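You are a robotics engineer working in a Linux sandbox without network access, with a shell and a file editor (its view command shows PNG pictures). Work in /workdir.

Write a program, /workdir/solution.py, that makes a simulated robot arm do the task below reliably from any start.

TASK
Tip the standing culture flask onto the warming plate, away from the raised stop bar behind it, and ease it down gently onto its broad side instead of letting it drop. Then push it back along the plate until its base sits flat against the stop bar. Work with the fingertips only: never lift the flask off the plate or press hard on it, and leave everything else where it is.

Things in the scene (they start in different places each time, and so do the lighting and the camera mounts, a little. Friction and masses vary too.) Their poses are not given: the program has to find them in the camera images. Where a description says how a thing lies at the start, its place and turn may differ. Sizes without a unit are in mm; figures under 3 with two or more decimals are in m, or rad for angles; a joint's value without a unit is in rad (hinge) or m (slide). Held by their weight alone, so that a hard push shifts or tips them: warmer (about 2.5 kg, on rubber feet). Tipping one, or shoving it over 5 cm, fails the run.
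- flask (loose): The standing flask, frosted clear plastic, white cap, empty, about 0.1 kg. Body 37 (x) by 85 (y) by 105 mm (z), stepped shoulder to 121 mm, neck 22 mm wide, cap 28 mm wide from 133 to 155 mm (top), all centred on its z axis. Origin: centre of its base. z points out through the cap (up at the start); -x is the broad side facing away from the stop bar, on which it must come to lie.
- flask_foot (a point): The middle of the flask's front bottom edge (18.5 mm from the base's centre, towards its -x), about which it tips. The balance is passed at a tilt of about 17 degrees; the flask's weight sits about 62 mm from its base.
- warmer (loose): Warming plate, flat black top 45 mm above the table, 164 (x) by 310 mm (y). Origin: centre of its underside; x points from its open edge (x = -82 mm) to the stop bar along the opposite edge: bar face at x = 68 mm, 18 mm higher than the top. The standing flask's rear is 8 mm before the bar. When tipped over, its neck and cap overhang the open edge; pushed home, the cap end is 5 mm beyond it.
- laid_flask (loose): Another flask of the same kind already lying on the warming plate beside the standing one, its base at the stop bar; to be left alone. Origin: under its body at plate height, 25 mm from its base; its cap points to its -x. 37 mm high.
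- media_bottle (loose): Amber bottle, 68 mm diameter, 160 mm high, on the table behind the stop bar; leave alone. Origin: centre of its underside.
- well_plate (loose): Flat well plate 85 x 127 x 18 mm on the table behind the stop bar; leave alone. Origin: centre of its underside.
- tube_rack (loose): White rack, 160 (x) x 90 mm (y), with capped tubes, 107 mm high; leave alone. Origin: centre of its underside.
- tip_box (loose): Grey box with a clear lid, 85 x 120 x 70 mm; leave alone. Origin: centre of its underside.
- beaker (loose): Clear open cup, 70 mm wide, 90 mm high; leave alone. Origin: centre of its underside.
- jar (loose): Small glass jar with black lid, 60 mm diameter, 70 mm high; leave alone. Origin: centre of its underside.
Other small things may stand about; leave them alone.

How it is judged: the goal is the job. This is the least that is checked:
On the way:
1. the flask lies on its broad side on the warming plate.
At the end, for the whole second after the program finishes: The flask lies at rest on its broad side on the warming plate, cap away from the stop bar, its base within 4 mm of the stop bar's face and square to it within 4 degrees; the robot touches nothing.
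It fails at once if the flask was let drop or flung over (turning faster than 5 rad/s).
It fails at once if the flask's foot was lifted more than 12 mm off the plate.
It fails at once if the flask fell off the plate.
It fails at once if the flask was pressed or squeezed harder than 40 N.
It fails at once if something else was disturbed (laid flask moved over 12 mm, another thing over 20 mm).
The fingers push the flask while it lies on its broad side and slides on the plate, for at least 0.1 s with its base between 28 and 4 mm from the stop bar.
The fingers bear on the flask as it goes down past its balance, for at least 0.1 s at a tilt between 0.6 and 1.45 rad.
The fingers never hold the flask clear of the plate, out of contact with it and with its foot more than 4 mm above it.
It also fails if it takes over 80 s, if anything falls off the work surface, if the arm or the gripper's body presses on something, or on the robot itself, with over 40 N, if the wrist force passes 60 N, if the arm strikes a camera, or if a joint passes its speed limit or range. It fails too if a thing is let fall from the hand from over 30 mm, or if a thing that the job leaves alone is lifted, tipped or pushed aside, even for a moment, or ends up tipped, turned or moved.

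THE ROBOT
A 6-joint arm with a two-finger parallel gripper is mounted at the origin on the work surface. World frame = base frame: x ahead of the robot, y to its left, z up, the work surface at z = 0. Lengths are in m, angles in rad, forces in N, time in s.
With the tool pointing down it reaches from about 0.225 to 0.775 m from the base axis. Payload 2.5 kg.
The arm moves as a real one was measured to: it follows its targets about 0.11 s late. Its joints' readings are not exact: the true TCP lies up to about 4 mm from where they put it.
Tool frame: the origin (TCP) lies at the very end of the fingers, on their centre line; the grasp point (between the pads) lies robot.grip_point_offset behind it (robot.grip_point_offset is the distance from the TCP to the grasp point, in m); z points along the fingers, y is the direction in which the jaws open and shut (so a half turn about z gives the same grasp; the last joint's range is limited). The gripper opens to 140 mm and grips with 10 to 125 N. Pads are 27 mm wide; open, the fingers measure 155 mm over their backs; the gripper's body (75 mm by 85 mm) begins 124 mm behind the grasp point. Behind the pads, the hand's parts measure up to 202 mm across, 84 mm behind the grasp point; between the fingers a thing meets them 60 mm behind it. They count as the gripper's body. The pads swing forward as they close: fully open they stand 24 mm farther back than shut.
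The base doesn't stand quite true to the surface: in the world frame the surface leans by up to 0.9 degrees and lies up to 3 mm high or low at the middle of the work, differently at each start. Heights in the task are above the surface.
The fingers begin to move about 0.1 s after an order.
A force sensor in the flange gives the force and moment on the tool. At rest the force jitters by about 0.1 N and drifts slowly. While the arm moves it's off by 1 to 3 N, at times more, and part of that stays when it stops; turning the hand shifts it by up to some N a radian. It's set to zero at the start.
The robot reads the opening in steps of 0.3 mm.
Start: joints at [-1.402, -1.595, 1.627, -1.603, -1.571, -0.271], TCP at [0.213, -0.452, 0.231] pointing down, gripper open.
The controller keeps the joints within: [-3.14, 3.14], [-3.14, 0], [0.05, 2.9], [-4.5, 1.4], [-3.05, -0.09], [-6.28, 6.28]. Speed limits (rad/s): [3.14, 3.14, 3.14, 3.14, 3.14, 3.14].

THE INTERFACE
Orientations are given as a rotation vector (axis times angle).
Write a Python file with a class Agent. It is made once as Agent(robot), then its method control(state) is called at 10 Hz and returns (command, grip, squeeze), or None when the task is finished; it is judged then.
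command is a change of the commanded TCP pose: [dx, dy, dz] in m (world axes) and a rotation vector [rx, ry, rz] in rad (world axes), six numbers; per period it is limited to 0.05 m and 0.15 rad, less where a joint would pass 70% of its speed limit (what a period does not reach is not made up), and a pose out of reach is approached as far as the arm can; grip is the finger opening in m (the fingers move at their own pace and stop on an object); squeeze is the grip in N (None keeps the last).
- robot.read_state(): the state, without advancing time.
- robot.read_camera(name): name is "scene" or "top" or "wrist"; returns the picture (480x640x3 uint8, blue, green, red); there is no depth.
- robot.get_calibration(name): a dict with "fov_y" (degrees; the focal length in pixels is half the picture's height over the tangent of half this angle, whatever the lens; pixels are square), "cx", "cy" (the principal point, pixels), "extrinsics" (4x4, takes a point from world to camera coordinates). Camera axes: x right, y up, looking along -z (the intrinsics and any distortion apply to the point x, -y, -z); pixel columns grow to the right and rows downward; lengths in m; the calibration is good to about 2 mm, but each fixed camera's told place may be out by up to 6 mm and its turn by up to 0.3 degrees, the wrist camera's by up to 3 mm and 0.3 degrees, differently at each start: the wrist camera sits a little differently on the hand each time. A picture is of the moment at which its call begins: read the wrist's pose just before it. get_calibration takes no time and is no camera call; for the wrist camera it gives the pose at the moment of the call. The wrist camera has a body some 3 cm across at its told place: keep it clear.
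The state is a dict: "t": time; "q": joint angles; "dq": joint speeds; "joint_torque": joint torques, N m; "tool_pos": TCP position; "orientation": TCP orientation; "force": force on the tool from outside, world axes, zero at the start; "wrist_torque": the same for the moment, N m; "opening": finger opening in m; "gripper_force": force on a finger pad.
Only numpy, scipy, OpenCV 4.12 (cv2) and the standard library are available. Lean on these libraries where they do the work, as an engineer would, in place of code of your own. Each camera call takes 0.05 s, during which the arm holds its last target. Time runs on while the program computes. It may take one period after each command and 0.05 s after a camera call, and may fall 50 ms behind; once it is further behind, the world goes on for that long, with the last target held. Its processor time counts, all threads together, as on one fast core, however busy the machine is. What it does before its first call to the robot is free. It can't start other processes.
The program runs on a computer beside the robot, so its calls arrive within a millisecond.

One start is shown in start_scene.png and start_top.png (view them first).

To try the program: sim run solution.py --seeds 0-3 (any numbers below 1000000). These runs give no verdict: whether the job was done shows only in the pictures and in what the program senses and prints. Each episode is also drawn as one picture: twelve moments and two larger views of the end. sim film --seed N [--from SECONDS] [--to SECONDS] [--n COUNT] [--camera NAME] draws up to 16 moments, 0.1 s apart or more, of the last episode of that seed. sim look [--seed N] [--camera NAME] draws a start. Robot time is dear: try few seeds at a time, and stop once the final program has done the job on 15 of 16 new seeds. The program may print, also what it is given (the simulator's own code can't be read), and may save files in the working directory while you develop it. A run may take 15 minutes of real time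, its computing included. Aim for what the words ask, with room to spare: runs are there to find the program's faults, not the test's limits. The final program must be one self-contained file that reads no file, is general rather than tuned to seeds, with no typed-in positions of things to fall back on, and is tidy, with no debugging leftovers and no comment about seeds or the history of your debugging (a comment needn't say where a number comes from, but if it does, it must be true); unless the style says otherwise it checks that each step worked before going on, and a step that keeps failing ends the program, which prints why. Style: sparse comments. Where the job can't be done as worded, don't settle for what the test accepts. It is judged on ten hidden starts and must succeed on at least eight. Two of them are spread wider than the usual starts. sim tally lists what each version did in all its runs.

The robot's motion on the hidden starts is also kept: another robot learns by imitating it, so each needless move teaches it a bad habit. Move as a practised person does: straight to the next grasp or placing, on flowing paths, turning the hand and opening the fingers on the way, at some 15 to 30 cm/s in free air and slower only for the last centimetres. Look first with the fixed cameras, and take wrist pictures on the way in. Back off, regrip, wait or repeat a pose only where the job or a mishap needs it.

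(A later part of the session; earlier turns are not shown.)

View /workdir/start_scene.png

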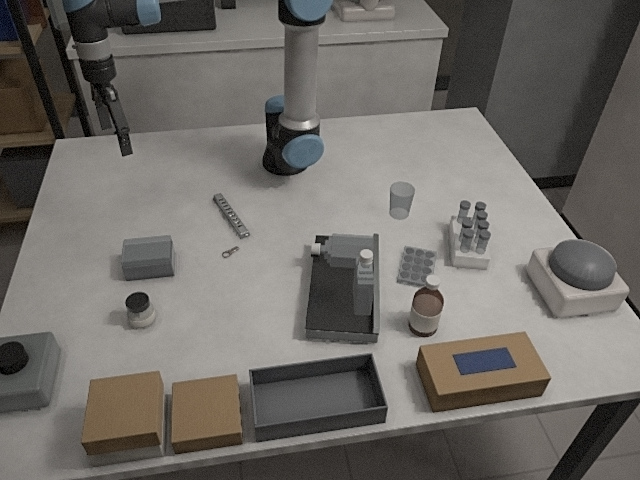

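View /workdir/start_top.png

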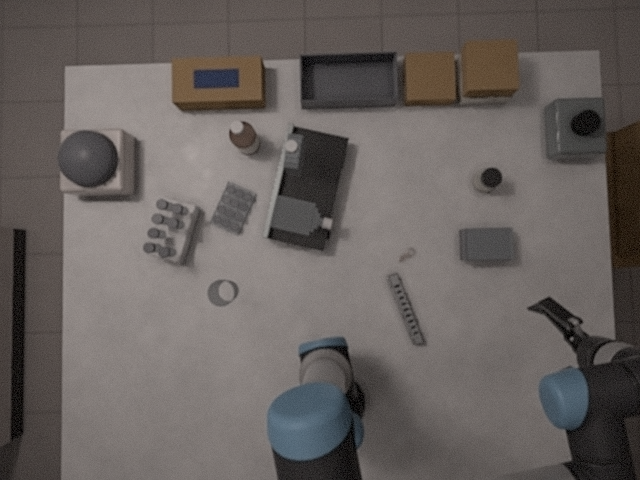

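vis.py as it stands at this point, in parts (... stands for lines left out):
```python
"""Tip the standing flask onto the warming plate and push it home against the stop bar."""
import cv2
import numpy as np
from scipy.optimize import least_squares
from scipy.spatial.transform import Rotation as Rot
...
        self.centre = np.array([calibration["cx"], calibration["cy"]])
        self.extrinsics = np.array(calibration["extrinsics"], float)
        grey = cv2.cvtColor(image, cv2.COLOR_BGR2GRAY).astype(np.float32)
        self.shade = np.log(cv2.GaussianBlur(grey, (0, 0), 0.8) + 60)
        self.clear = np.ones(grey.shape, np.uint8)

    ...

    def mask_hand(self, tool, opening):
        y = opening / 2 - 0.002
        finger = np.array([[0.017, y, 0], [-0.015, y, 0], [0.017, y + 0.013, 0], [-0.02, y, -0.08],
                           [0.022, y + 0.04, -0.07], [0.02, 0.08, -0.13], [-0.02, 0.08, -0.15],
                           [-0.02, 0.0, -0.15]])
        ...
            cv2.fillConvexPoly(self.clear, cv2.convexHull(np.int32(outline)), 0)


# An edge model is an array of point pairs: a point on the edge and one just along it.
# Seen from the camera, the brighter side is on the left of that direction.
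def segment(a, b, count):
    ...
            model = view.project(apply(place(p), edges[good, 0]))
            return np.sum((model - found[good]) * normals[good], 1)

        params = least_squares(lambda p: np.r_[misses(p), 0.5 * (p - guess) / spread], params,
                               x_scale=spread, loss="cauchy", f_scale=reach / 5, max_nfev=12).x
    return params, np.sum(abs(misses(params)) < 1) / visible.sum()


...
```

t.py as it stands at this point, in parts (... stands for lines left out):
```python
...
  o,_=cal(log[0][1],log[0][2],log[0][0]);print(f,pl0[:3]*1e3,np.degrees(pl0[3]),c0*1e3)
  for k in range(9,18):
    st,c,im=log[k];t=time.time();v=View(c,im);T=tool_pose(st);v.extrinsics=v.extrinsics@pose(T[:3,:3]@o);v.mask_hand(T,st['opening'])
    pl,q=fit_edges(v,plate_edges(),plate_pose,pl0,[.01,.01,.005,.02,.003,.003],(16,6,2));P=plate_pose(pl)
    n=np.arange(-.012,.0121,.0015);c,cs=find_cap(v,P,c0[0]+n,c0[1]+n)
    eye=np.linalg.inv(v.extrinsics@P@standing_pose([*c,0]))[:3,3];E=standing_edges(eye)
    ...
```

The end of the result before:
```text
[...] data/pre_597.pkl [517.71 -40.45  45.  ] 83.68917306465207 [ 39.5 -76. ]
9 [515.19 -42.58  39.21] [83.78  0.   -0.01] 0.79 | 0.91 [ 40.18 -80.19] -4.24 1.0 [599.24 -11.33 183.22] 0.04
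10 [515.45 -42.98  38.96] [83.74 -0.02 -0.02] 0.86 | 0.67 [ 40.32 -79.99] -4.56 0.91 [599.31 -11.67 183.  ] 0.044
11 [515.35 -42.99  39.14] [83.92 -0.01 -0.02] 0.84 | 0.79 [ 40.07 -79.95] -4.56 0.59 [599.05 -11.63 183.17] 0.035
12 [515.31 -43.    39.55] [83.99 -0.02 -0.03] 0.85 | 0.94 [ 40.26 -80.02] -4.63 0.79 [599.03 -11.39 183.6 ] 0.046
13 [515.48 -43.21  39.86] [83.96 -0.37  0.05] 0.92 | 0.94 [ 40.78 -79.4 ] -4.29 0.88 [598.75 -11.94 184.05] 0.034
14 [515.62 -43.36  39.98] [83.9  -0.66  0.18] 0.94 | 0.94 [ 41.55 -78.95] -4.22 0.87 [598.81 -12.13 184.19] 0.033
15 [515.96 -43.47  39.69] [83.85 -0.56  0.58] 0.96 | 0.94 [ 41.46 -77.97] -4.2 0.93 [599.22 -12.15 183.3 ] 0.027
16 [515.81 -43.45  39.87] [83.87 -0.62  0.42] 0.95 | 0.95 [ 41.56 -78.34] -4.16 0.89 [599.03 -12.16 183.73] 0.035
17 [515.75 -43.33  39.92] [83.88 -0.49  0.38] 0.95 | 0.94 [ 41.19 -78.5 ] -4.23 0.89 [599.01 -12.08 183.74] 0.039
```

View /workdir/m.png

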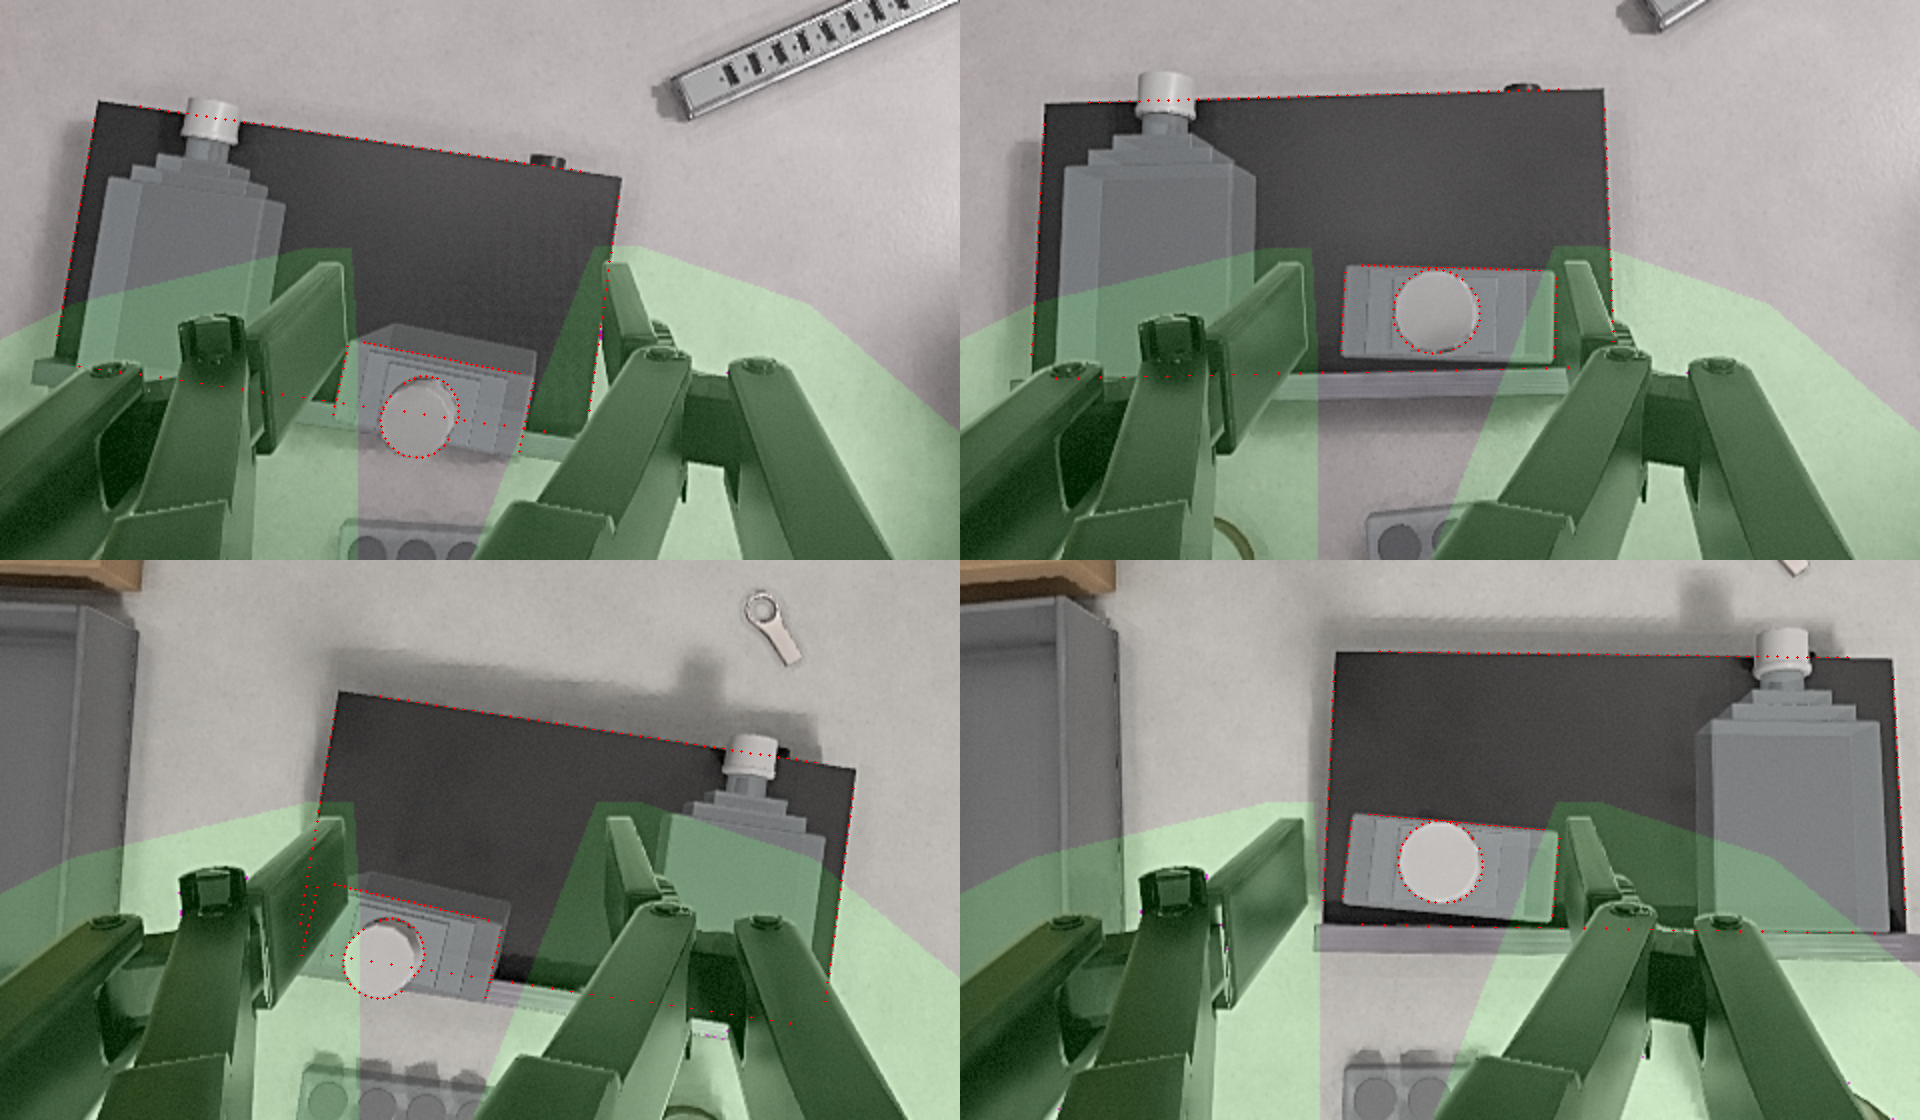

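```bash
cd /workdir; python3 - <<'E'
s=open('vis.py').read()
s=s.replace("self.shade = np.log(cv2.GaussianBlur(grey, (0, 0), 0.8) + 60)","self.shade = cv2.GaussianBlur(grey, (0, 0), 0.8) / float(np.percentile(grey[::8, ::8], 75))")
a=s.index("        finger = np.array([[0.017");b=s.index("# An edge model")
s=s[:a]+'''        tip = -setback(opening)
        blocks = [((-0.015, 0.015), (y, y + 0.012), (tip, tip - 0.07)),
                  ((-0.02, 0.02), (y + 0.01, y + 0.04), (tip - 0.07, tip - 0.11)),
                  ((-0.02, 0.02), (y - 0.01, y + 0.02), (tip - 0.10, -0.15))]
        for block in blocks:
            for side in (1, -1):
                outline = self.project(apply(tool, np.array(list(product(*block))) * [1, side, 1]))
                cv2.fillConvexPoly(self.clear, cv2.convexHull(np.int32(outline)), 0)


'''+s[b:]
s=s.replace("import cv2\n","from itertools import product\n\nimport cv2\n",1)
s=s.replace("def grid(",'''def setback(opening):
    return PAD_SETBACK * (max(opening, 0) / FULL_OPEN) ** 2.4


def grid(''')
a=s.index("        params = least_squares");b=s.index("    return params, np.sum")
s=s[:a]+'''        def residuals(p):
            miss, scale = misses(p), reach / 5
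            damped = np.sign(miss) * scale * np.sqrt(np.log1p((miss / scale) ** 2))
            return np.r_[damped, 0.5 * (p - guess) / spread]

        params = least_squares(residuals, params, x_scale=spread, ftol=1e-3, max_nfev=15).x
'''+s[b:]
s=s.replace("> 0.025","> 0.03")
open('vis.py','w').write(s)
E
sed -i 's/.02,.003,.003\],(16,6,2)/.02,.002,.002],(16,6,2)/' t.py; OMP_NUM_THREADS=1 python3 t.py
cat > mot.py <<'E'


PERIOD = 0.1
LEAN_START, LEAN_END = np.radians(18), np.radians(-30)
PINCH_DEPTH, PINCH_FORCE = 0.009, 10
LOOK_OPEN, PUSH_OPEN = 0.085, 0.048


def ease(u):
    u = np.clip(u, 0, 1)
    return u * u * (3 - 2 * u)


def progress(duration, speed_up=0.3, slow_down=0.4):
    """Path fractions, one per period, for a smooth start, a steady middle and a smooth stop."""
    count = max(2, round(duration / PERIOD))
    u = (np.arange(count) + 0.5) / count
    speed = np.sin(np.pi / 2 * np.minimum(1, np.minimum(u / speed_up, (1 - u) / slow_down)))
    return np.cumsum(speed) / speed.sum()


def hand_at(point, lean, depth=0.0):
    return pose(point, pitch=np.pi + lean) @ pose([0, 0, depth])


class Agent:
    def __init__(self, robot):
        self.robot = robot
        self.grip = FULL_OPEN
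        self.steps = self.run()

    def control(self, state):
        self.state = state
        try:
            target = next(self.steps)
        except StopIteration:
            return None
        except Failure as why:
            print(f"Stopped: {why}")
            return None
        shift = target[:3, 3] - self.target[:3, 3]
        turn = Rot.from_matrix(target[:3, :3] @ self.target[:3, :3].T).as_rotvec()
        self.target = target
        return np.r_[shift, turn], self.grip, PINCH_FORCE

    def run(self):
        self.target = tool_pose(self.state)
        self.survey()
        yield from self.approach()
        yield from self.pinch()
        yield from self.lay_down()
        yield from self.push_home()
        yield from self.withdraw()

    def look(self, name):
        return View(self.robot.get_calibration(name), self.robot.read_camera(name))

    def wrist_view(self):
        state = self.robot.read_state()
        view, tool = self.look("wrist"), tool_pose(state)
        view.extrinsics = view.extrinsics @ pose(tool[:3, :3] @ self.mount_error)
        view.mask_hand(tool, state["opening"])
        return view

    def survey(self):
        view = self.look("top")
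        self.plate, score = find_plate(view)
        cap, contrast = find_cap(view, plate_pose(self.plate), STAND_X + np.linspace(-0.016, 0.016, 17),
                                 np.linspace(-0.13, 0.13, 131))
        self.flask = np.r_[cap, 0]
        self.mount_error, _ = fit_edges(self.look("wrist"), pad_edges(), lambda p: self.target @ pose(p),
                                        [0, 0, 0], [0.003] * 3, (12, 4, 2))

    def refine(self):
        view = self.wrist_view()
        plate, plate_fit = fit_edges(view, plate_edges(), plate_pose, np.r_[self.plate[:4], 0, 0],
                                     [0.01, 0.01, 0.005, 0.02, 0.002, 0.002], (16, 6, 2))
        frame, near = plate_pose(plate), np.linspace(-0.012, 0.012, 17)
        cap, _ = find_cap(view, frame, self.flask[0] + near, self.flask[1] + near)
        guess = np.r_[cap, self.flask[2]]
        eye = np.linalg.inv(view.extrinsics @ frame @ standing_pose(guess))[:3, 3]
        flask, flask_fit = fit_edges(view, standing_edges(eye), lambda p: frame @ standing_pose(p),
                                     guess, [0.003, 0.003, 0.1], (6, 3, 2))
        print('refine',plate[:3]*1e3,np.degrees(plate[3:]),plate_fit,flask[:2]*1e3,np.degrees(flask[2]),flask_fit)
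        if min(plate_fit, flask_fit) < 0.55:
            return False
        self.plate, self.flask = plate, flask
        return True

    def pinch_pose(self, tilt=0.0):
        """The hand on the cap with the flask tilted about its foot, squaring up to the bar."""
        share = tilt / (np.pi / 2)
        foot = standing_pose(self.flask) @ pose([-HALF_T, 0, 0], -self.flask[2] * ease((share - 0.2) / 0.6))
        cap = apply(pose(pitch=-tilt), [HALF_T, 0, CAP_MID])
        sweep = LEAN_START - LEAN_END
        lean = LEAN_END + sweep * (1 - share) ** (np.pi / 2 / sweep)
        return plate_pose(self.plate) @ foot @ hand_at(cap, lean, PINCH_DEPTH)

    def approach(self):
        start, goal = self.target, self.pinch_pose()
        duration = 1.2 + np.linalg.norm(goal[:3, 3] - start[:3, 3]) / 0.26
        looks = [0.09, 0.04]
        for u in progress(duration, 0.2, 0.55):
            goal = blend(goal, self.pinch_pose(), 0.5)
            a, d = start[:3, 3], goal[:3, 3]
            b, c = (a + d) / 2 + [0, 0, 0.04], d + [0, 0, 0.13]
            target = blend(start, goal, ease(u / 0.9))
            target[:3, 3] = (1 - u) ** 3 * a + 3 * u * (1 - u) * ((1 - u) * b + u * c) + u ** 3 * d
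            self.grip = LOOK_OPEN if looks else PUSH_OPEN
            yield target
            if looks and np.linalg.norm(self.state["tool_pos"] - d) < looks[0]:
                looks.pop(0)
                self.refine()

    def pinch(self):
        self.grip = 2 * CAP_R - 0.008
        for _ in range(20):
            before = self.state["opening"]
            yield self.pinch_pose()
            if abs(self.state["opening"] - before) < 0.0005 and before < 2 * CAP_R + 0.004:
                break

    def lay_down(self):
        for u in progress(3.2, 0.3, 0.6):
            yield self.pinch_pose(u * np.radians(88))
        for a in np.linspace(88,91.5,15):
            yield self.pinch_pose(np.radians(min(a,90)))+ (pose([0,0,-CAP_MID*np.radians(max(0,a-90))])-np.eye(4))

    def push_home(self):
        self.grip = PUSH_OPEN
        for _ in range(4):
            yield self.target
        plate = plate_pose(self.plate)
        x, y, z = apply(np.linalg.inv(plate), self.target[:3, 3])
        home = BAR_X - STEP_H - PAD_HALF_W * np.cos(LEAN_END) - setback(PUSH_OPEN) * np.sin(LEAN_END)
        rest = self.state["force"] @ plate[:3, 0]
        x0, speed = x, 0
        print('home',home)
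        while rest - self.state["force"] @ plate[:3, 0] < 5 and x < home + 0.008:
            speed = min(speed + 0.025, 0.07, max(0.006, 3 * (home - 0.001 - x)))
            x += speed * PERIOD
            yield plate @ hand_at([x, y, z + (0.016 - z) * ease((x - x0) / 0.02)], LEAN_END)

    def withdraw(self):
        start, plate = self.target, plate_pose(self.plate)
        for u in progress(0.9):
            yield start @ pose([0, 0, -0.08 * u])
E
python3 - <<'E'
s=open('/workdir/vis.py').read()
s=s.replace("def setback(",'''def blend(a, b, share):
    turn = Rot.from_matrix(b[:3, :3] @ a[:3, :3].T) ** share
    frame = pose(a[:3, 3] + share * (b[:3, 3] - a[:3, 3]))
    frame[:3, :3] = turn.as_matrix() @ a[:3, :3]
    return frame


def setback(''',1)
open('/workdir/vis.py','w').write(s)
E
cat > wrap.py <<'E'

import pickle
np.set_printoptions(precision=2,suppress=True,linewidth=200)
_A=Agent
class Agent(_A):
    def __init__(s,r):
        super().__init__(r); s.log=[]; s.pics=[]; s.ph=None
    def look(s,name):
        st=s.robot.read_state();c=s.robot.get_calibration(name);im=s.robot.read_camera(name)
        s.pics.append((name,st,c,im,s.ph)); return View(c,im)
    def control(s,st):
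        out=super().control(st)
        g=s.steps.gi_yieldfrom; ph=g.__name__ if g else 'end'
        if ph!=s.ph:
            s.ph=ph
            if EXTRA and ph in('lay_down','push_home','withdraw','end'): s.look('wrist'); s.look('scene')
        s.log.append((ph,st,s.target.copy(),s.grip))
        if out is None:
            k=int(abs(np.array(s.pics[0][2]['extrinsics']).sum())*1e7)%100000
            pickle.dump(dict(log=s.log,pics=s.pics,plate=s.plate,flask=s.flask,me=s.mount_error),open(f'data/r{k}.pkl','wb'));print('key',k)
        return out
E
cat > show.py <<'E'
from vis import *
import pickle,sys
np.set_printoptions(precision=1,suppress=True,linewidth=200,floatmode='fixed',sign=' ')
d=pickle.load(open(f'data/r{sys.argv[1]}.pkl','rb'));P=plate_pose(d['plate']);I=np.linalg.inv(P)
for ph,st,T,g in d['log'][int(sys.argv[2]) if len(sys.argv)>2 else 0:]:
  print(f"{st['t']:5.2f} {ph[:5]}",apply(I,T[:3,3])*1e3,apply(I,st['tool_pos'])*1e3,'F',st['force']@P[:3,:3],'M',100*st['wrist_torque']@P[:3,:3],f"{st['opening']*1e3:.1f} {st['gripper_force']:.1f}")
p=[x[3] for x in d['pics'][2:]];p+=[p[0]*0]*(-len(p)%3)
cv2.imwrite('m.png',np.vstack([np.hstack(p[i:i+3]) for i in range(0,len(p),3)]))
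E
(cat vis.py mot.py; echo EXTRA=1; cat wrap.py) > dev.py; sim run dev.py --seeds 5; python3 show.py 24339
```

View /workdir/m.png

```text
0 [-2.06  1.37 -1.85] 0.74 [534.51   1.43  45.  ] [75.91 -0.    0.  ] 0.77 [41.5 86. ] 0.9737402 0.5457515716552734
1 [-1.67 -1.36 -1.52] 0.73 [605.44 179.03  45.  ] [102.81  -0.     0.  ] 0.79 [39.5 64. ] 0.95716965 0.5596649646759033
2 [-2.22  1.37 -0.49] 0.62 [587.3   63.12  45.  ] [78.12 -0.    0.  ] 0.8 [39.5 80. ] 0.98161066 0.38103365898132324
3 [-0.36  0.71 -2.57] 0.7 [582.59  12.73  45.  ] [92.21  0.   -0.  ] 0.73 [41.5 70. ] 0.98359025 0.3905761241912842
4 [0.19 0.68 1.11] 0.73 [550.63 -56.32  45.  ] [77.7  0.   0. ] 0.8 [41.5 76. ] 0.82773936 0.41292667388916016
5 [1.85 1.43 0.25] 0.76 [517.15 -40.58  45.  ] [83.54 -0.    0.  ] 0.8 [ 41.5 -76. ] 0.9673931 0.49505066871643066
6 [-0.54  1.34 -3.84] 0.62 [461.48  77.71  45.  ] [86.29  0.    0.  ] 0.8 [ 41.5 -72. ] 0.9063629 0.5069425106048584
7 [-0.82  0.07 -1.82] 0.72 [569.68 155.4   45.  ] [81.98  0.   -0.  ] 0.74 [55.5 76. ] 0.81094676 0.5491697788238525
[-0.7   0.7  -1.34]
data/pre_485.pkl [550.61 -56.31  45.  ] 77.66057016233376 [41.5 76. ]
9 [552.93 -56.07  40.88] [78.27  0.01  0.01] 0.82 | 0.66 [42.39 75.11] -3.29 0.64 [488.04   0.71 184.89] 0.027
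10 [552.93 -56.69  40.9 ] [78.33  0.01  0.03] 0.81 | 0.52 [42.41 75.26] -3.29 0.68 [487.88   0.08 184.93] 0.021
11 [552.82 -57.1   41.11] [78.43 -0.    0.02] 0.78 | 0.67 [42.44 74.83] -3.3 0.71 [488.06  -0.51 185.13] 0.028
12 [552.9  -57.46  41.26] [78.49 -0.01  0.02] 0.8 | 0.8 [42.67 74.87] -3.36 0.84 [488.1   -0.74 185.3 ] 0.031
13 [552.9  -57.64  41.4 ] [78.53  0.    0.04] 0.81 | 0.88 [42.64 74.85] -3.17 0.84 [488.12  -0.99 185.45] 0.035
14 [552.95 -57.86  41.39] [78.52  0.02  0.08] 0.81 | 0.9 [42.77 74.97] -3.16 0.83 [488.2   -1.02 185.47] 0.034
15 [552.98 -57.83  41.63] [78.51  0.03  0.09] 0.82 | 0.88 [42.61 74.94] -3.1 0.8 [488.27  -1.11 185.72] 0.033
16 [552.98 -57.85  41.64] [78.52  0.04  0.1 ] 0.81 | 0.87 [42.64 74.92] -3.14 0.88 [488.3   -1.12 185.75] 0.032
17 [552.98 -57.85  41.63] [78.52  0.04  0.1 ] 0.81 | 0.87 [42.62 74.94] -3.14 0.87 [488.3   -1.11 185.73] 0.029
data/pre_597.pkl [517.11 -40.61  45.  ] 83.60937442582167 [ 39.5 -76. ]
9 [515.09 -42.46  40.45] [83.68 -0.    0.01] 0.57 | 0.95 [ 39.97 -80.1 ] -4.32 0.7 [599.12 -11.56 184.44] 0.042
10 [515.4  -42.78  40.01] [83.76 -0.02 -0.01] 0.85 | 0.71 [ 44.11 -80.34] -4.87 0.48 [600.03  -7.72 184.04] 0.032
11 [515.35 -42.82  39.88] [83.91 -0.01 -0.  ] 0.82 | 0.85 [ 40.1  -79.65] -4.51 0.64 [598.8  -11.41 183.89] 0.027
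12 [515.34 -42.8   40.19] [83.99 -0.02 -0.01] 0.86 | 0.97 [ 40.38 -80.02] -4.69 0.75 [599.12 -11.07 184.22] 0.021
13 [515.53 -42.88  40.49] [83.97 -0.05  0.02] 0.91 | 0.97 [ 40.19 -79.68] -4.25 0.85 [599.03 -11.43 184.5 ] 0.018
14 [515.58 -42.88  40.62] [83.92 -0.08  0.06] 0.93 | 0.97 [ 40.38 -79.58] -4.2 0.83 [599.11 -11.37 184.59] 0.019
15 [515.57 -42.91  40.6 ] [83.95 -0.1   0.08] 0.96 | 0.97 [ 40.39 -79.27] -4.27 0.8 [598.84 -11.37 184.56] 0.038
16 [515.55 -42.94  40.57] [83.91 -0.11  0.08] 0.94 | 0.97 [ 40.47 -79.2 ] -4.21 0.83 [598.77 -11.38 184.54] 0.037
17 [515.54 -42.84  40.65] [83.92 -0.1   0.08] 0.96 | 0.97 [ 40.34 -79.19] -4.25 0.83 [598.73 -11.38 184.61] 0.043
seed 5: ran (14.23 s, 0.23 s of it while the program computed)
  peaks (forces smoothed over 0.04 s; joint_speed as a share of its limit): {'wrist_N': 9.78, 'joint_speed': 0.36}
  printed:
    refine [515.18 -42.8   40.04] [83.97 -0.01  0.  ] 0.8275862068965517 [ 40.11 -79.7 ] -4.51487055977748 0.6829268292682927
    refine [515.46 -42.75  40.58] [83.97 -0.08  0.05] 0.9074074074074074 [ 40.22 -79.52] -4.219887431365375 0.8488372093023255
    home -0.05577205211663343
    key 24339
seed 5 drawn, picture: /workdir/pics/film_11_5.png
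1 run
 0.00 appro [-435.8  255.8  191.2] [-438.9  258.0  191.0] F [ 0.0  0.0  0.0] M [-0.4  0.9 -0.1] 140.0 0.0
 0.43 appro [-426.5  249.3  191.8] [-438.3  257.6  191.0] F [ 0.4  0.4  0.1] M [ 2.9  1.8 -0.0] 140.0 0.0
 0.53 appro [-411.5  238.8  192.9] [-434.5  255.0  191.2] F [-0.3  0.9 -1.4] M [  8.5  11.9   1.3] 117.6 0.0
 0.63 appro [-391.7  224.9  194.5] [-425.3  248.4  191.8] F [-1.3  0.2 -0.6] M [ 4.1 15.5 -2.6] 92.5 0.0
 0.73 appro [-368.0  208.3  196.6] [-410.6  238.0  192.9] F [-1.7  1.2 -0.1] M [  7.6  13.4   0.6] 85.1 0.0
 0.83 appro [-341.8  189.9  199.1] [-391.2  224.1  194.5] F [-0.2  0.1 -0.7] M [ 5.2  5.4  1.1] 85.1 0.0
 0.93 appro [-314.6  170.7  201.9] [-367.9  207.6  196.6] F [-0.4  0.9  0.6] M [ 0.8  6.5 -2.2] 85.1 0.0
 1.03 appro [-287.5  151.7  204.8] [-342.2  189.4  199.2] F [-0.1  1.6  0.3] M [ 0.4  5.5 -1.1] 85.1 0.0
 1.13 appro [-260.9  133.1  207.7] [-315.2  170.4  201.9] F [-0.2  0.2  0.9] M [-3.7 -0.1 -4.5] 85.1 0.0
 1.23 appro [-234.9  114.8  210.4] [-288.3  151.5  204.9] F [ 0.1  2.4  0.4] M [ 3.1 -6.7  0.9] 85.1 0.0
 1.33 appro [-209.5   97.0  213.0] [-261.7  132.9  207.7] F [ 0.6  0.1 -1.2] M [ 0.5 -4.7 -2.1] 85.1 0.0
 1.43 appro [-184.9   79.7  215.3] [-235.8  114.7  210.4] F [-0.3 -0.3 -0.3] M [ -0.1 -14.2  -0.9] 85.1 0.0
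 1.53 appro [-161.0   62.9  217.2] [-210.4   97.0  212.9] F [-0.5 -1.2 -0.5] M [  3.4 -16.5  -0.3] 85.1 0.0
 1.63 appro [-138.1   46.8  218.6] [-185.8   79.7  215.2] F [ 2.2 -0.4 -1.2] M [  0.8 -24.7  -0.4] 85.1 0.0
 1.73 appro [-116.2   31.4  219.5] [-162.0   63.1  217.1] F [-0.6 -0.7  0.2] M [  5.0 -26.1  -0.1] 85.1 0.0
 1.83 appro [-95.4  16.8 219.7] [-139.1   47.0  218.5] F [ 0.2 -0.9 -0.5] M [  3.9 -28.7   0.2] 85.1 0.0
 1.93 appro [-75.7   3.0 219.2] [-117.1   31.7  219.4] F [ 0.9 -0.9 -0.7] M [  0.3 -35.9  -0.7] 85.1 0.0
 2.03 appro [-57.5  -9.8 217.9] [-96.3  17.1 219.7] F [ 1.0 -2.4  0.5] M [  0.4 -39.8   0.1] 85.1 0.0
 2.13 appro [-40.8 -21.5 215.8] [-76.6   3.3 219.1] F [ 0.9 -0.9 -0.2] M [  0.5 -42.1   0.4] 85.1 0.0
 2.23 appro [-25.8 -32.1 212.7] [-58.3  -9.5 217.8] F [ 0.8 -0.7 -0.5] M [  3.7 -48.4   2.7] 85.1 0.0
 2.33 appro [-12.6 -41.4 208.9] [-41.6 -21.2 215.7] F [ 0.3 -0.7 -0.7] M [ -7.3 -52.6   0.5] 85.1 0.0
 2.43 appro [ -1.1 -49.5 204.2] [-26.6 -31.7 212.7] F [-0.3 -0.6 -0.7] M [ -4.2 -59.5   3.9] 85.1 0.0
 2.53 appro [  8.7 -56.3 198.8] [-13.2 -41.1 208.8] F [ 0.2 -1.3 -0.1] M [ -5.8 -58.5   2.0] 85.1 0.0
 2.63 appro [ 16.1 -62.7 190.5] [ -1.7 -49.1 204.1] F [ 1.5 -1.0  0.2] M [ -5.6 -61.5   2.6] 85.1 0.0
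 2.78 appro [ 22.2 -67.7 182.8] [  9.4 -57.1 197.6] F [ 0.7 -1.2  0.8] M [ -0.5 -54.9   1.4] 85.1 0.0
 2.88 appro [ 27.1 -71.4 175.5] [ 15.8 -62.5 190.7] F [ 0.5 -1.5 -1.1] M [ -7.5 -63.7   3.1] 85.1 0.0
 2.98 appro [ 30.8 -74.2 168.4] [ 21.9 -67.4 183.0] F [ 0.3 -3.0  0.1] M [-15.7 -65.8   3.0] 85.1 0.0
 3.08 appro [ 33.4 -76.2 161.6] [ 26.8 -71.2 175.6] F [ 1.6 -1.2 -1.5] M [ -9.6 -70.1   5.2] 85.1 0.0
 3.18 appro [ 35.2 -77.6 155.5] [ 30.5 -74.0 168.5] F [ 0.2 -1.9  0.2] M [-13.1 -61.7   0.7] 85.1 0.0
 3.33 appro [ 36.4 -78.5 149.9] [ 33.6 -76.3 160.9] F [ 0.5 -0.9  0.5] M [ -7.7 -60.8   2.7] 85.1 0.0
 3.43 appro [ 37.0 -78.9 144.9] [ 35.1 -77.5 155.5] F [ 0.5 -1.0 -1.2] M [-10.7 -63.9   3.0] 62.7 0.0
 3.53 appro [ 37.3 -79.2 140.9] [ 36.2 -78.4 150.0] F [ 0.9 -1.3 -1.1] M [-11.0 -65.4   3.1] 48.1 0.0
 3.63 appro [ 37.4 -79.3 137.9] [ 36.9 -78.9 145.1] F [ 1.1 -1.1 -1.1] M [-10.8 -64.5   1.3] 48.1 0.0
 3.73 appro [ 37.5 -79.3 136.1] [ 37.3 -79.1 141.2] F [ 1.2 -1.9 -1.5] M [-10.9 -64.5   2.6] 48.1 0.0
 3.83 appro [ 37.5 -79.3 135.4] [ 37.4 -79.2 138.2] F [ 0.1 -1.8 -1.2] M [-11.9 -60.2   1.1] 48.1 0.0
 3.93 pinch [ 37.5 -79.3 135.4] [ 37.4 -79.3 136.3] F [ 0.2 -1.4 -0.5] M [-12.2 -63.6   1.4] 48.1 0.0
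 4.03 pinch [ 37.5 -79.3 135.4] [ 37.4 -79.3 135.6] F [ 0.5 -1.6 -0.1] M [-12.1 -61.6   1.7] 48.1 0.0
 4.13 pinch [ 37.5 -79.3 135.4] [ 37.4 -79.3 135.5] F [ 0.3 -1.7  0.5] M [-17.6 -46.0   6.2] 27.1 14.3
 4.23 lay_d [ 36.7 -79.3 135.5] [ 37.4 -79.3 135.5] F [ 0.5 -1.2  0.5] M [ -6.6 -58.0   0.9] 27.1 14.1
 4.43 lay_d [ 34.3 -79.1 135.8] [ 37.3 -79.3 135.5] F [ 0.9 -1.9  0.5] M [-10.3 -61.5   0.6] 27.1 14.1
 4.53 lay_d [ 30.5 -78.8 136.1] [ 36.5 -79.2 135.5] F [ 1.2 -1.3  0.4] M [-11.7 -64.3   1.9] 27.1 14.1
 4.63 lay_d [ 25.2 -78.4 136.3] [ 34.2 -79.0 135.7] F [ 1.6 -2.8 -0.4] M [-14.5 -62.6   2.0] 27.1 14.1
 4.73 lay_d [ 18.7 -77.9 136.3] [ 30.4 -78.7 135.9] F [ 2.7 -1.8 -0.7] M [-10.8 -63.7   2.5] 27.1 14.0
 4.83 lay_d [ 11.0 -77.4 135.9] [ 25.1 -78.3 136.1] F [ 1.7 -1.4 -1.5] M [-11.2 -60.7   2.2] 27.1 14.0
 4.93 lay_d [  2.6 -76.7 135.0] [ 18.6 -77.8 136.0] F [ 1.8 -0.7 -1.0] M [-11.2 -52.0   1.8] 27.1 14.0
 5.03 lay_d [ -6.5 -76.1 133.4] [ 11.0 -77.2 135.6] F [ 2.4 -2.1 -0.8] M [-14.5 -43.9   2.8] 27.1 14.0
 5.13 lay_d [-15.9 -75.4 131.1] [  2.6 -76.6 134.6] F [ 0.9 -2.5  0.3] M [-12.1 -34.6  -2.0] 27.1 14.0
 5.23 lay_d [-25.3 -74.9 128.1] [ -6.4 -75.9 133.1] F [ 0.6 -2.1  0.9] M [ -8.6 -34.3  -4.5] 27.1 14.1
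 5.33 lay_d [-34.5 -74.6 124.3] [-15.7 -75.4 130.8] F [ 1.0 -2.2  0.3] M [ -8.4 -34.9  -7.0] 27.1 14.1
 5.43 lay_d [-43.4 -74.5 120.0] [-25.0 -74.9 127.9] F [-0.4 -1.7  1.3] M [ -5.8 -15.1  -7.8] 27.1 14.2
 5.53 lay_d [-52.0 -74.5 115.0] [-34.2 -74.6 124.2] F [-0.3 -2.0  1.4] M [ 0.7 -2.8 -8.6] 27.1 14.2
 5.63 lay_d [-60.3 -74.8 109.3] [-43.2 -74.5 119.8] F [-1.5 -0.4  2.4] M [ 7.8 13.9 -6.5] 27.1 14.2
 5.73 lay_d [-68.1 -75.2 103.2] [-51.8 -74.6 114.9] F [-0.5 -1.6  3.5] M [ 5.3 23.2 -5.5] 27.1 14.2
 5.83 lay_d [-75.4 -75.7  96.6] [-60.1 -74.9 109.3] F [-2.3 -0.5  4.1] M [ 8.1 37.9 -3.6] 27.1 14.3
 5.93 lay_d [-82.0 -76.3  89.6] [-67.9 -75.3 103.2] F [-2.0 -0.4  3.4] M [ 5.8 46.9 -4.4] 27.1 14.3
 6.03 lay_d [-88.0 -76.9  82.4] [-75.2 -75.8  96.6] F [-2.6 -1.5  2.1] M [ 3.8 56.6 -6.7] 27.1 14.3
 6.13 lay_d [-93.4 -77.4  75.1] [-81.9 -76.4  89.7] F [-2.4 -1.1  2.3] M [ 4.0 63.7 -7.0] 27.1 14.3
 6.23 lay_d [-98.1 -77.8  67.8] [-87.9 -77.0  82.5] F [-2.7 -0.7  2.0] M [ -1.6  71.0 -11.2] 27.1 14.3
 6.33 lay_d [-102.1  -78.1   60.6] [-93.3 -77.5  75.2] F [-2.8 -0.7  2.1] M [-0.5 72.7 -7.2] 27.1 14.3
 6.43 lay_d [-105.5  -78.2   53.7] [-98.0 -77.8  68.0] F [-2.1 -1.0  1.6] M [ 0.4 76.4 -4.5] 27.1 14.3
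 6.53 lay_d [-108.3  -78.2   47.1] [-102.0  -78.1   60.8] F [-2.9 -1.8  1.1] M [ -5.4  84.2 -11.4] 27.1 14.3
 6.63 lay_d [-110.6  -78.2   40.9] [-105.5  -78.2   53.9] F [-3.3 -1.8  1.7] M [ -4.0  96.5 -15.1] 27.1 14.3
 6.73 lay_d [-112.5  -78.2   35.3] [-108.3  -78.2   47.3] F [-4.4 -1.0  2.7] M [ -4.8 100.0 -14.0] 27.1 14.3
 6.83 lay_d [-113.9  -78.2   30.3] [-110.6  -78.2   41.2] F [-4.1 -1.7  1.0] M [ -4.8 106.7 -15.1] 27.1 14.3
 6.93 lay_d [-115.0  -78.2   25.9] [-112.5  -78.2   35.5] F [-3.3 -1.4  0.9] M [ -6.5 100.8 -12.8] 27.1 14.3
 7.03 lay_d [-115.8  -78.2   22.3] [-113.9  -78.2   30.5] F [-4.0 -1.6  1.0] M [ -5.9 109.4 -15.5] 27.1 14.3
 7.13 lay_d [-116.3  -78.2   19.4] [-115.0  -78.2   26.2] F [-4.1 -1.1  1.6] M [ -9.6 103.8 -17.5] 27.1 14.3
 7.23 lay_d [-116.7  -78.2   17.4] [-115.8  -78.2   22.6] F [-4.0 -1.2  1.4] M [ -7.3 105.5 -15.3] 27.1 14.3
 7.33 lay_d [-116.9  -78.2   16.1] [-116.4  -78.2   19.7] F [-3.7 -0.8  1.5] M [ -6.9 106.2 -14.4] 27.1 14.3
 7.43 lay_d [-117.0  -78.2   15.7] [-116.8  -78.2   17.6] F [-3.8 -1.5  1.6] M [ -7.3 107.1 -14.8] 27.1 14.3
 7.53 lay_d [-117.0  -78.2   15.7] [-117.0  -78.2   16.4] F [-3.3 -1.5  1.4] M [ -8.4 105.6 -15.2] 27.1 14.2
 7.63 lay_d [-117.1  -78.2   15.1] [-117.1  -78.2   15.9] F [-3.4 -1.4  1.4] M [ -6.3 105.8 -14.4] 27.1 14.2
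 7.73 lay_d [-117.2  -78.2   14.5] [-117.1  -78.2   15.7] F [-3.1 -1.3  1.3] M [ -3.8 100.0 -12.8] 27.1 14.2
 7.83 lay_d [-117.3  -78.2   13.8] [-117.2  -78.2   15.2] F [-3.4 -1.1  1.2] M [ -3.3 106.0 -12.8] 27.1 14.2
 7.93 lay_d [-117.4  -78.2   13.2] [-117.3  -78.2   14.5] F [-3.4 -1.3  0.9] M [ -4.4 104.4 -12.3] 27.1 14.2
 8.03 lay_d [-117.5  -78.2   12.6] [-117.4  -78.2   13.9] F [-3.2 -1.2  1.2] M [ -5.9 104.4 -14.7] 27.1 14.2
 8.13 lay_d [-117.6  -78.2   12.0] [-117.5  -78.2   13.3] F [-2.8 -1.0  1.6] M [ -5.4 101.8 -10.4] 27.1 14.2
 8.23 lay_d [-117.6  -78.2   11.3] [-117.6  -78.2   12.7] F [-3.3 -1.2  1.4] M [ -6.0 101.7 -12.1] 27.1 14.2
 8.33 lay_d [-117.7  -78.2   10.7] [-117.7  -78.2   12.0] F [-2.9 -1.2  1.8] M [ -6.1 101.2 -12.5] 27.1 14.2
 8.43 lay_d [-117.7  -78.2   10.1] [-117.7  -78.2   11.4] F [-3.2 -1.8  1.8] M [ -8.1 101.6 -15.4] 27.1 14.2
 8.53 lay_d [-117.7  -78.2    9.4] [-117.8  -78.2   10.8] F [-3.1 -1.6  1.6] M [ -9.4 100.6 -15.4] 27.1 14.2
 8.63 lay_d [-117.7  -78.2    8.8] [-117.8  -78.2   10.1] F [-3.0 -1.9  1.5] M [ -9.2  99.7 -15.6] 27.1 14.2
 8.73 lay_d [-117.7  -78.2    8.2] [-117.8  -78.2    9.5] F [-3.2 -1.9  1.5] M [-10.7 101.2 -16.5] 27.1 14.2
 8.83 lay_d [-117.7  -78.2    7.6] [-117.8  -78.2    8.9] F [-3.4 -1.7  2.1] M [-10.6 100.7 -15.7] 27.1 14.2
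 8.93 lay_d [-117.7  -78.2    6.9] [-117.8  -78.2    8.3] F [-3.7 -1.3  1.9] M [ -8.2 100.4 -15.6] 27.1 14.2
 9.03 push_ [-117.7  -78.2    6.9] [-117.8  -78.2    7.6] F [-3.7 -1.4  1.5] M [ -6.6 102.8 -12.8] 27.1 14.2
 9.23 push_ [-117.7  -78.2    6.9] [-117.9  -78.2    7.3] F [-4.0  0.1  6.2] M [ 32.5  49.2  10.5] 27.1 14.5
 9.33 push_ [-117.7  -78.2    6.9] [-117.8  -78.2    7.0] F [-2.4 -1.7  1.5] M [-11.4 100.0 -15.5] 47.1 0.0
 9.43 push_ [-117.7  -78.2    6.9] [-117.7  -78.2    6.9] F [-2.4 -1.6  1.4] M [-11.4 100.1 -15.6] 48.1 0.0
 9.53 push_ [-115.2  -78.2    7.3] [-117.7  -78.2    6.9] F [-2.5 -1.3  1.7] M [-11.8  99.9 -15.5] 48.1 0.0
 9.63 push_ [-110.2  -78.2    9.8] [-117.2  -78.2    7.0] F [-2.7 -1.8  1.6] M [-12.4 101.9 -16.2] 48.1 0.0
 9.73 push_ [-103.2  -78.2   14.3] [-114.7  -78.1    7.7] F [-2.7 -2.1  1.0] M [ -9.2 108.4 -16.7] 48.1 0.0
 9.83 push_ [-96.2 -78.2  16.0] [-109.8  -78.1   10.2] F [-3.0 -1.0  1.0] M [ -7.5 109.1 -16.2] 48.1 0.0
 9.93 push_ [-89.2 -78.2  16.0] [-103.3  -78.2   13.8] F [-2.7 -1.6  0.3] M [ -7.8 107.8 -19.8] 48.1 0.0
10.03 push_ [-82.2 -78.2  16.0] [-96.4 -78.2  15.6] F [-3.4 -1.4  0.9] M [ -8.7 114.6 -19.9] 48.1 0.1
10.13 push_ [-75.2 -78.2  16.0] [-89.4 -78.2  15.9] F [-2.3 -2.0  0.3] M [ -8.0 123.8 -16.6] 48.1 0.2
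10.23 push_ [-69.7 -78.2  16.0] [-82.4 -78.2  16.0] F [-3.2 -2.3  0.0] M [ -9.7 122.5 -18.2] 48.1 0.2
10.33 push_ [-65.8 -78.2  16.0] [-75.7 -78.2  16.0] F [-3.2 -1.6  1.0] M [ -9.0 117.6 -18.9] 48.1 0.3
10.43 push_ [-63.1 -78.2  16.0] [-70.2 -78.2  16.0] F [-2.2 -0.7  0.4] M [ -4.6 117.5 -11.7] 48.1 0.3
10.53 push_ [-61.2 -78.2  16.0] [-66.2 -78.2  16.1] F [-2.6 -1.6  0.8] M [ -7.8 115.6 -14.6] 48.1 0.4
10.63 push_ [-59.9 -78.2  16.0] [-63.4 -78.2  16.1] F [-3.5 -1.5  1.2] M [ -7.6 118.5 -16.3] 48.1 0.5
10.73 push_ [-58.9 -78.2  16.0] [-61.5 -78.2  16.1] F [-3.8 -1.9  2.0] M [ -9.6 118.5 -19.2] 48.1 0.5
10.83 push_ [-58.3 -78.2  16.0] [-60.1 -78.2  16.1] F [-3.7 -1.4  2.0] M [ -9.7 113.4 -15.7] 48.1 0.5
10.93 push_ [-57.7 -78.2  16.0] [-59.2 -78.2  16.1] F [-3.9 -1.2  2.1] M [ -8.5 115.5 -16.9] 48.1 0.5
11.03 push_ [-57.1 -78.2  16.0] [-58.5 -78.2  16.1] F [-3.8 -1.0  2.4] M [ -9.8 116.7 -17.6] 48.1 0.5
11.13 push_ [-56.5 -78.2  16.0] [-57.8 -78.2  16.1] F [-3.8 -1.6  1.9] M [ -7.8 118.1 -17.4] 48.1 0.5
11.23 push_ [-55.9 -78.2  16.0] [-57.2 -78.2  16.1] F [-4.1 -2.0  1.6] M [ -9.5 119.5 -19.5] 48.1 0.5
11.33 push_ [-55.3 -78.2  16.0] [-56.7 -78.2  16.1] F [-4.2 -2.3  1.5] M [ -9.8 120.5 -19.1] 48.1 0.6
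11.43 push_ [-54.7 -78.2  16.0] [-56.0 -78.2  16.1] F [-4.2 -1.3  1.6] M [ -8.7 119.2 -18.1] 48.1 0.5
11.53 push_ [-54.1 -78.2  16.0] [-55.4 -78.2  16.1] F [-3.8 -1.9  1.7] M [ -8.5 118.5 -17.6] 48.1 0.5
11.63 push_ [-53.5 -78.2  16.0] [-54.8 -78.2  16.1] F [-3.3 -1.9  1.7] M [ -7.8 125.4 -16.9] 48.1 0.8
11.73 push_ [-52.9 -78.2  16.0] [-54.5 -78.3  16.1] F [-7.0 -1.5  2.9] M [  1.5 198.3 -10.3] 48.1 2.2
11.83 withd [-54.6 -78.2  18.9] [-54.3 -78.3  16.1] F [-9.8 -0.4  3.1] M [ 16.1 273.5  -0.5] 48.1 3.7
12.03 withd [-59.1 -78.2  26.8] [-54.4 -78.2  16.6] F [-9.2 -1.6  0.2] M [-10.0 298.3 -19.4] 48.1 3.2
12.13 withd [-65.0 -78.2  37.0] [-55.4 -78.0  19.9] F [-1.9 -2.6 -0.1] M [ -8.5 108.8 -18.9] 48.1 0.1
12.23 withd [-70.9 -78.2  47.2] [-59.4 -78.1  27.2] F [-2.0 -2.0  0.9] M [ -8.5 106.1 -17.1] 48.1 0.0
12.33 withd [-76.8 -78.2  57.5] [-65.0 -78.2  36.9] F [-1.8 -0.1  1.0] M [ -3.9 106.3 -12.6] 48.1 0.0
12.43 withd [-82.8 -78.2  67.7] [-70.9 -78.2  47.1] F [-2.5 -1.6 -0.1] M [ -6.6 109.2 -17.8] 48.1 0.0
12.53 withd [-88.0 -78.2  76.8] [-76.8 -78.2  57.3] F [-3.2 -1.4  0.3] M [ -6.2 105.0 -13.4] 48.1 0.0
12.63 withd [-91.6 -78.2  83.1] [-82.6 -78.2  67.4] F [-3.1 -1.6  0.6] M [ -7.4 105.0 -13.2] 48.1 0.0
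12.73 withd [-92.9 -78.2  85.3] [-87.7 -78.3  76.1] F [-1.9 -1.1  0.1] M [ -4.5 105.4 -12.8] 48.1 0.0
12.83 end [-92.9 -78.2  85.3] [-91.2 -78.3  82.1] F [-2.5 -1.6  0.9] M [ -6.5 103.8 -13.2] 48.1 0.0
```

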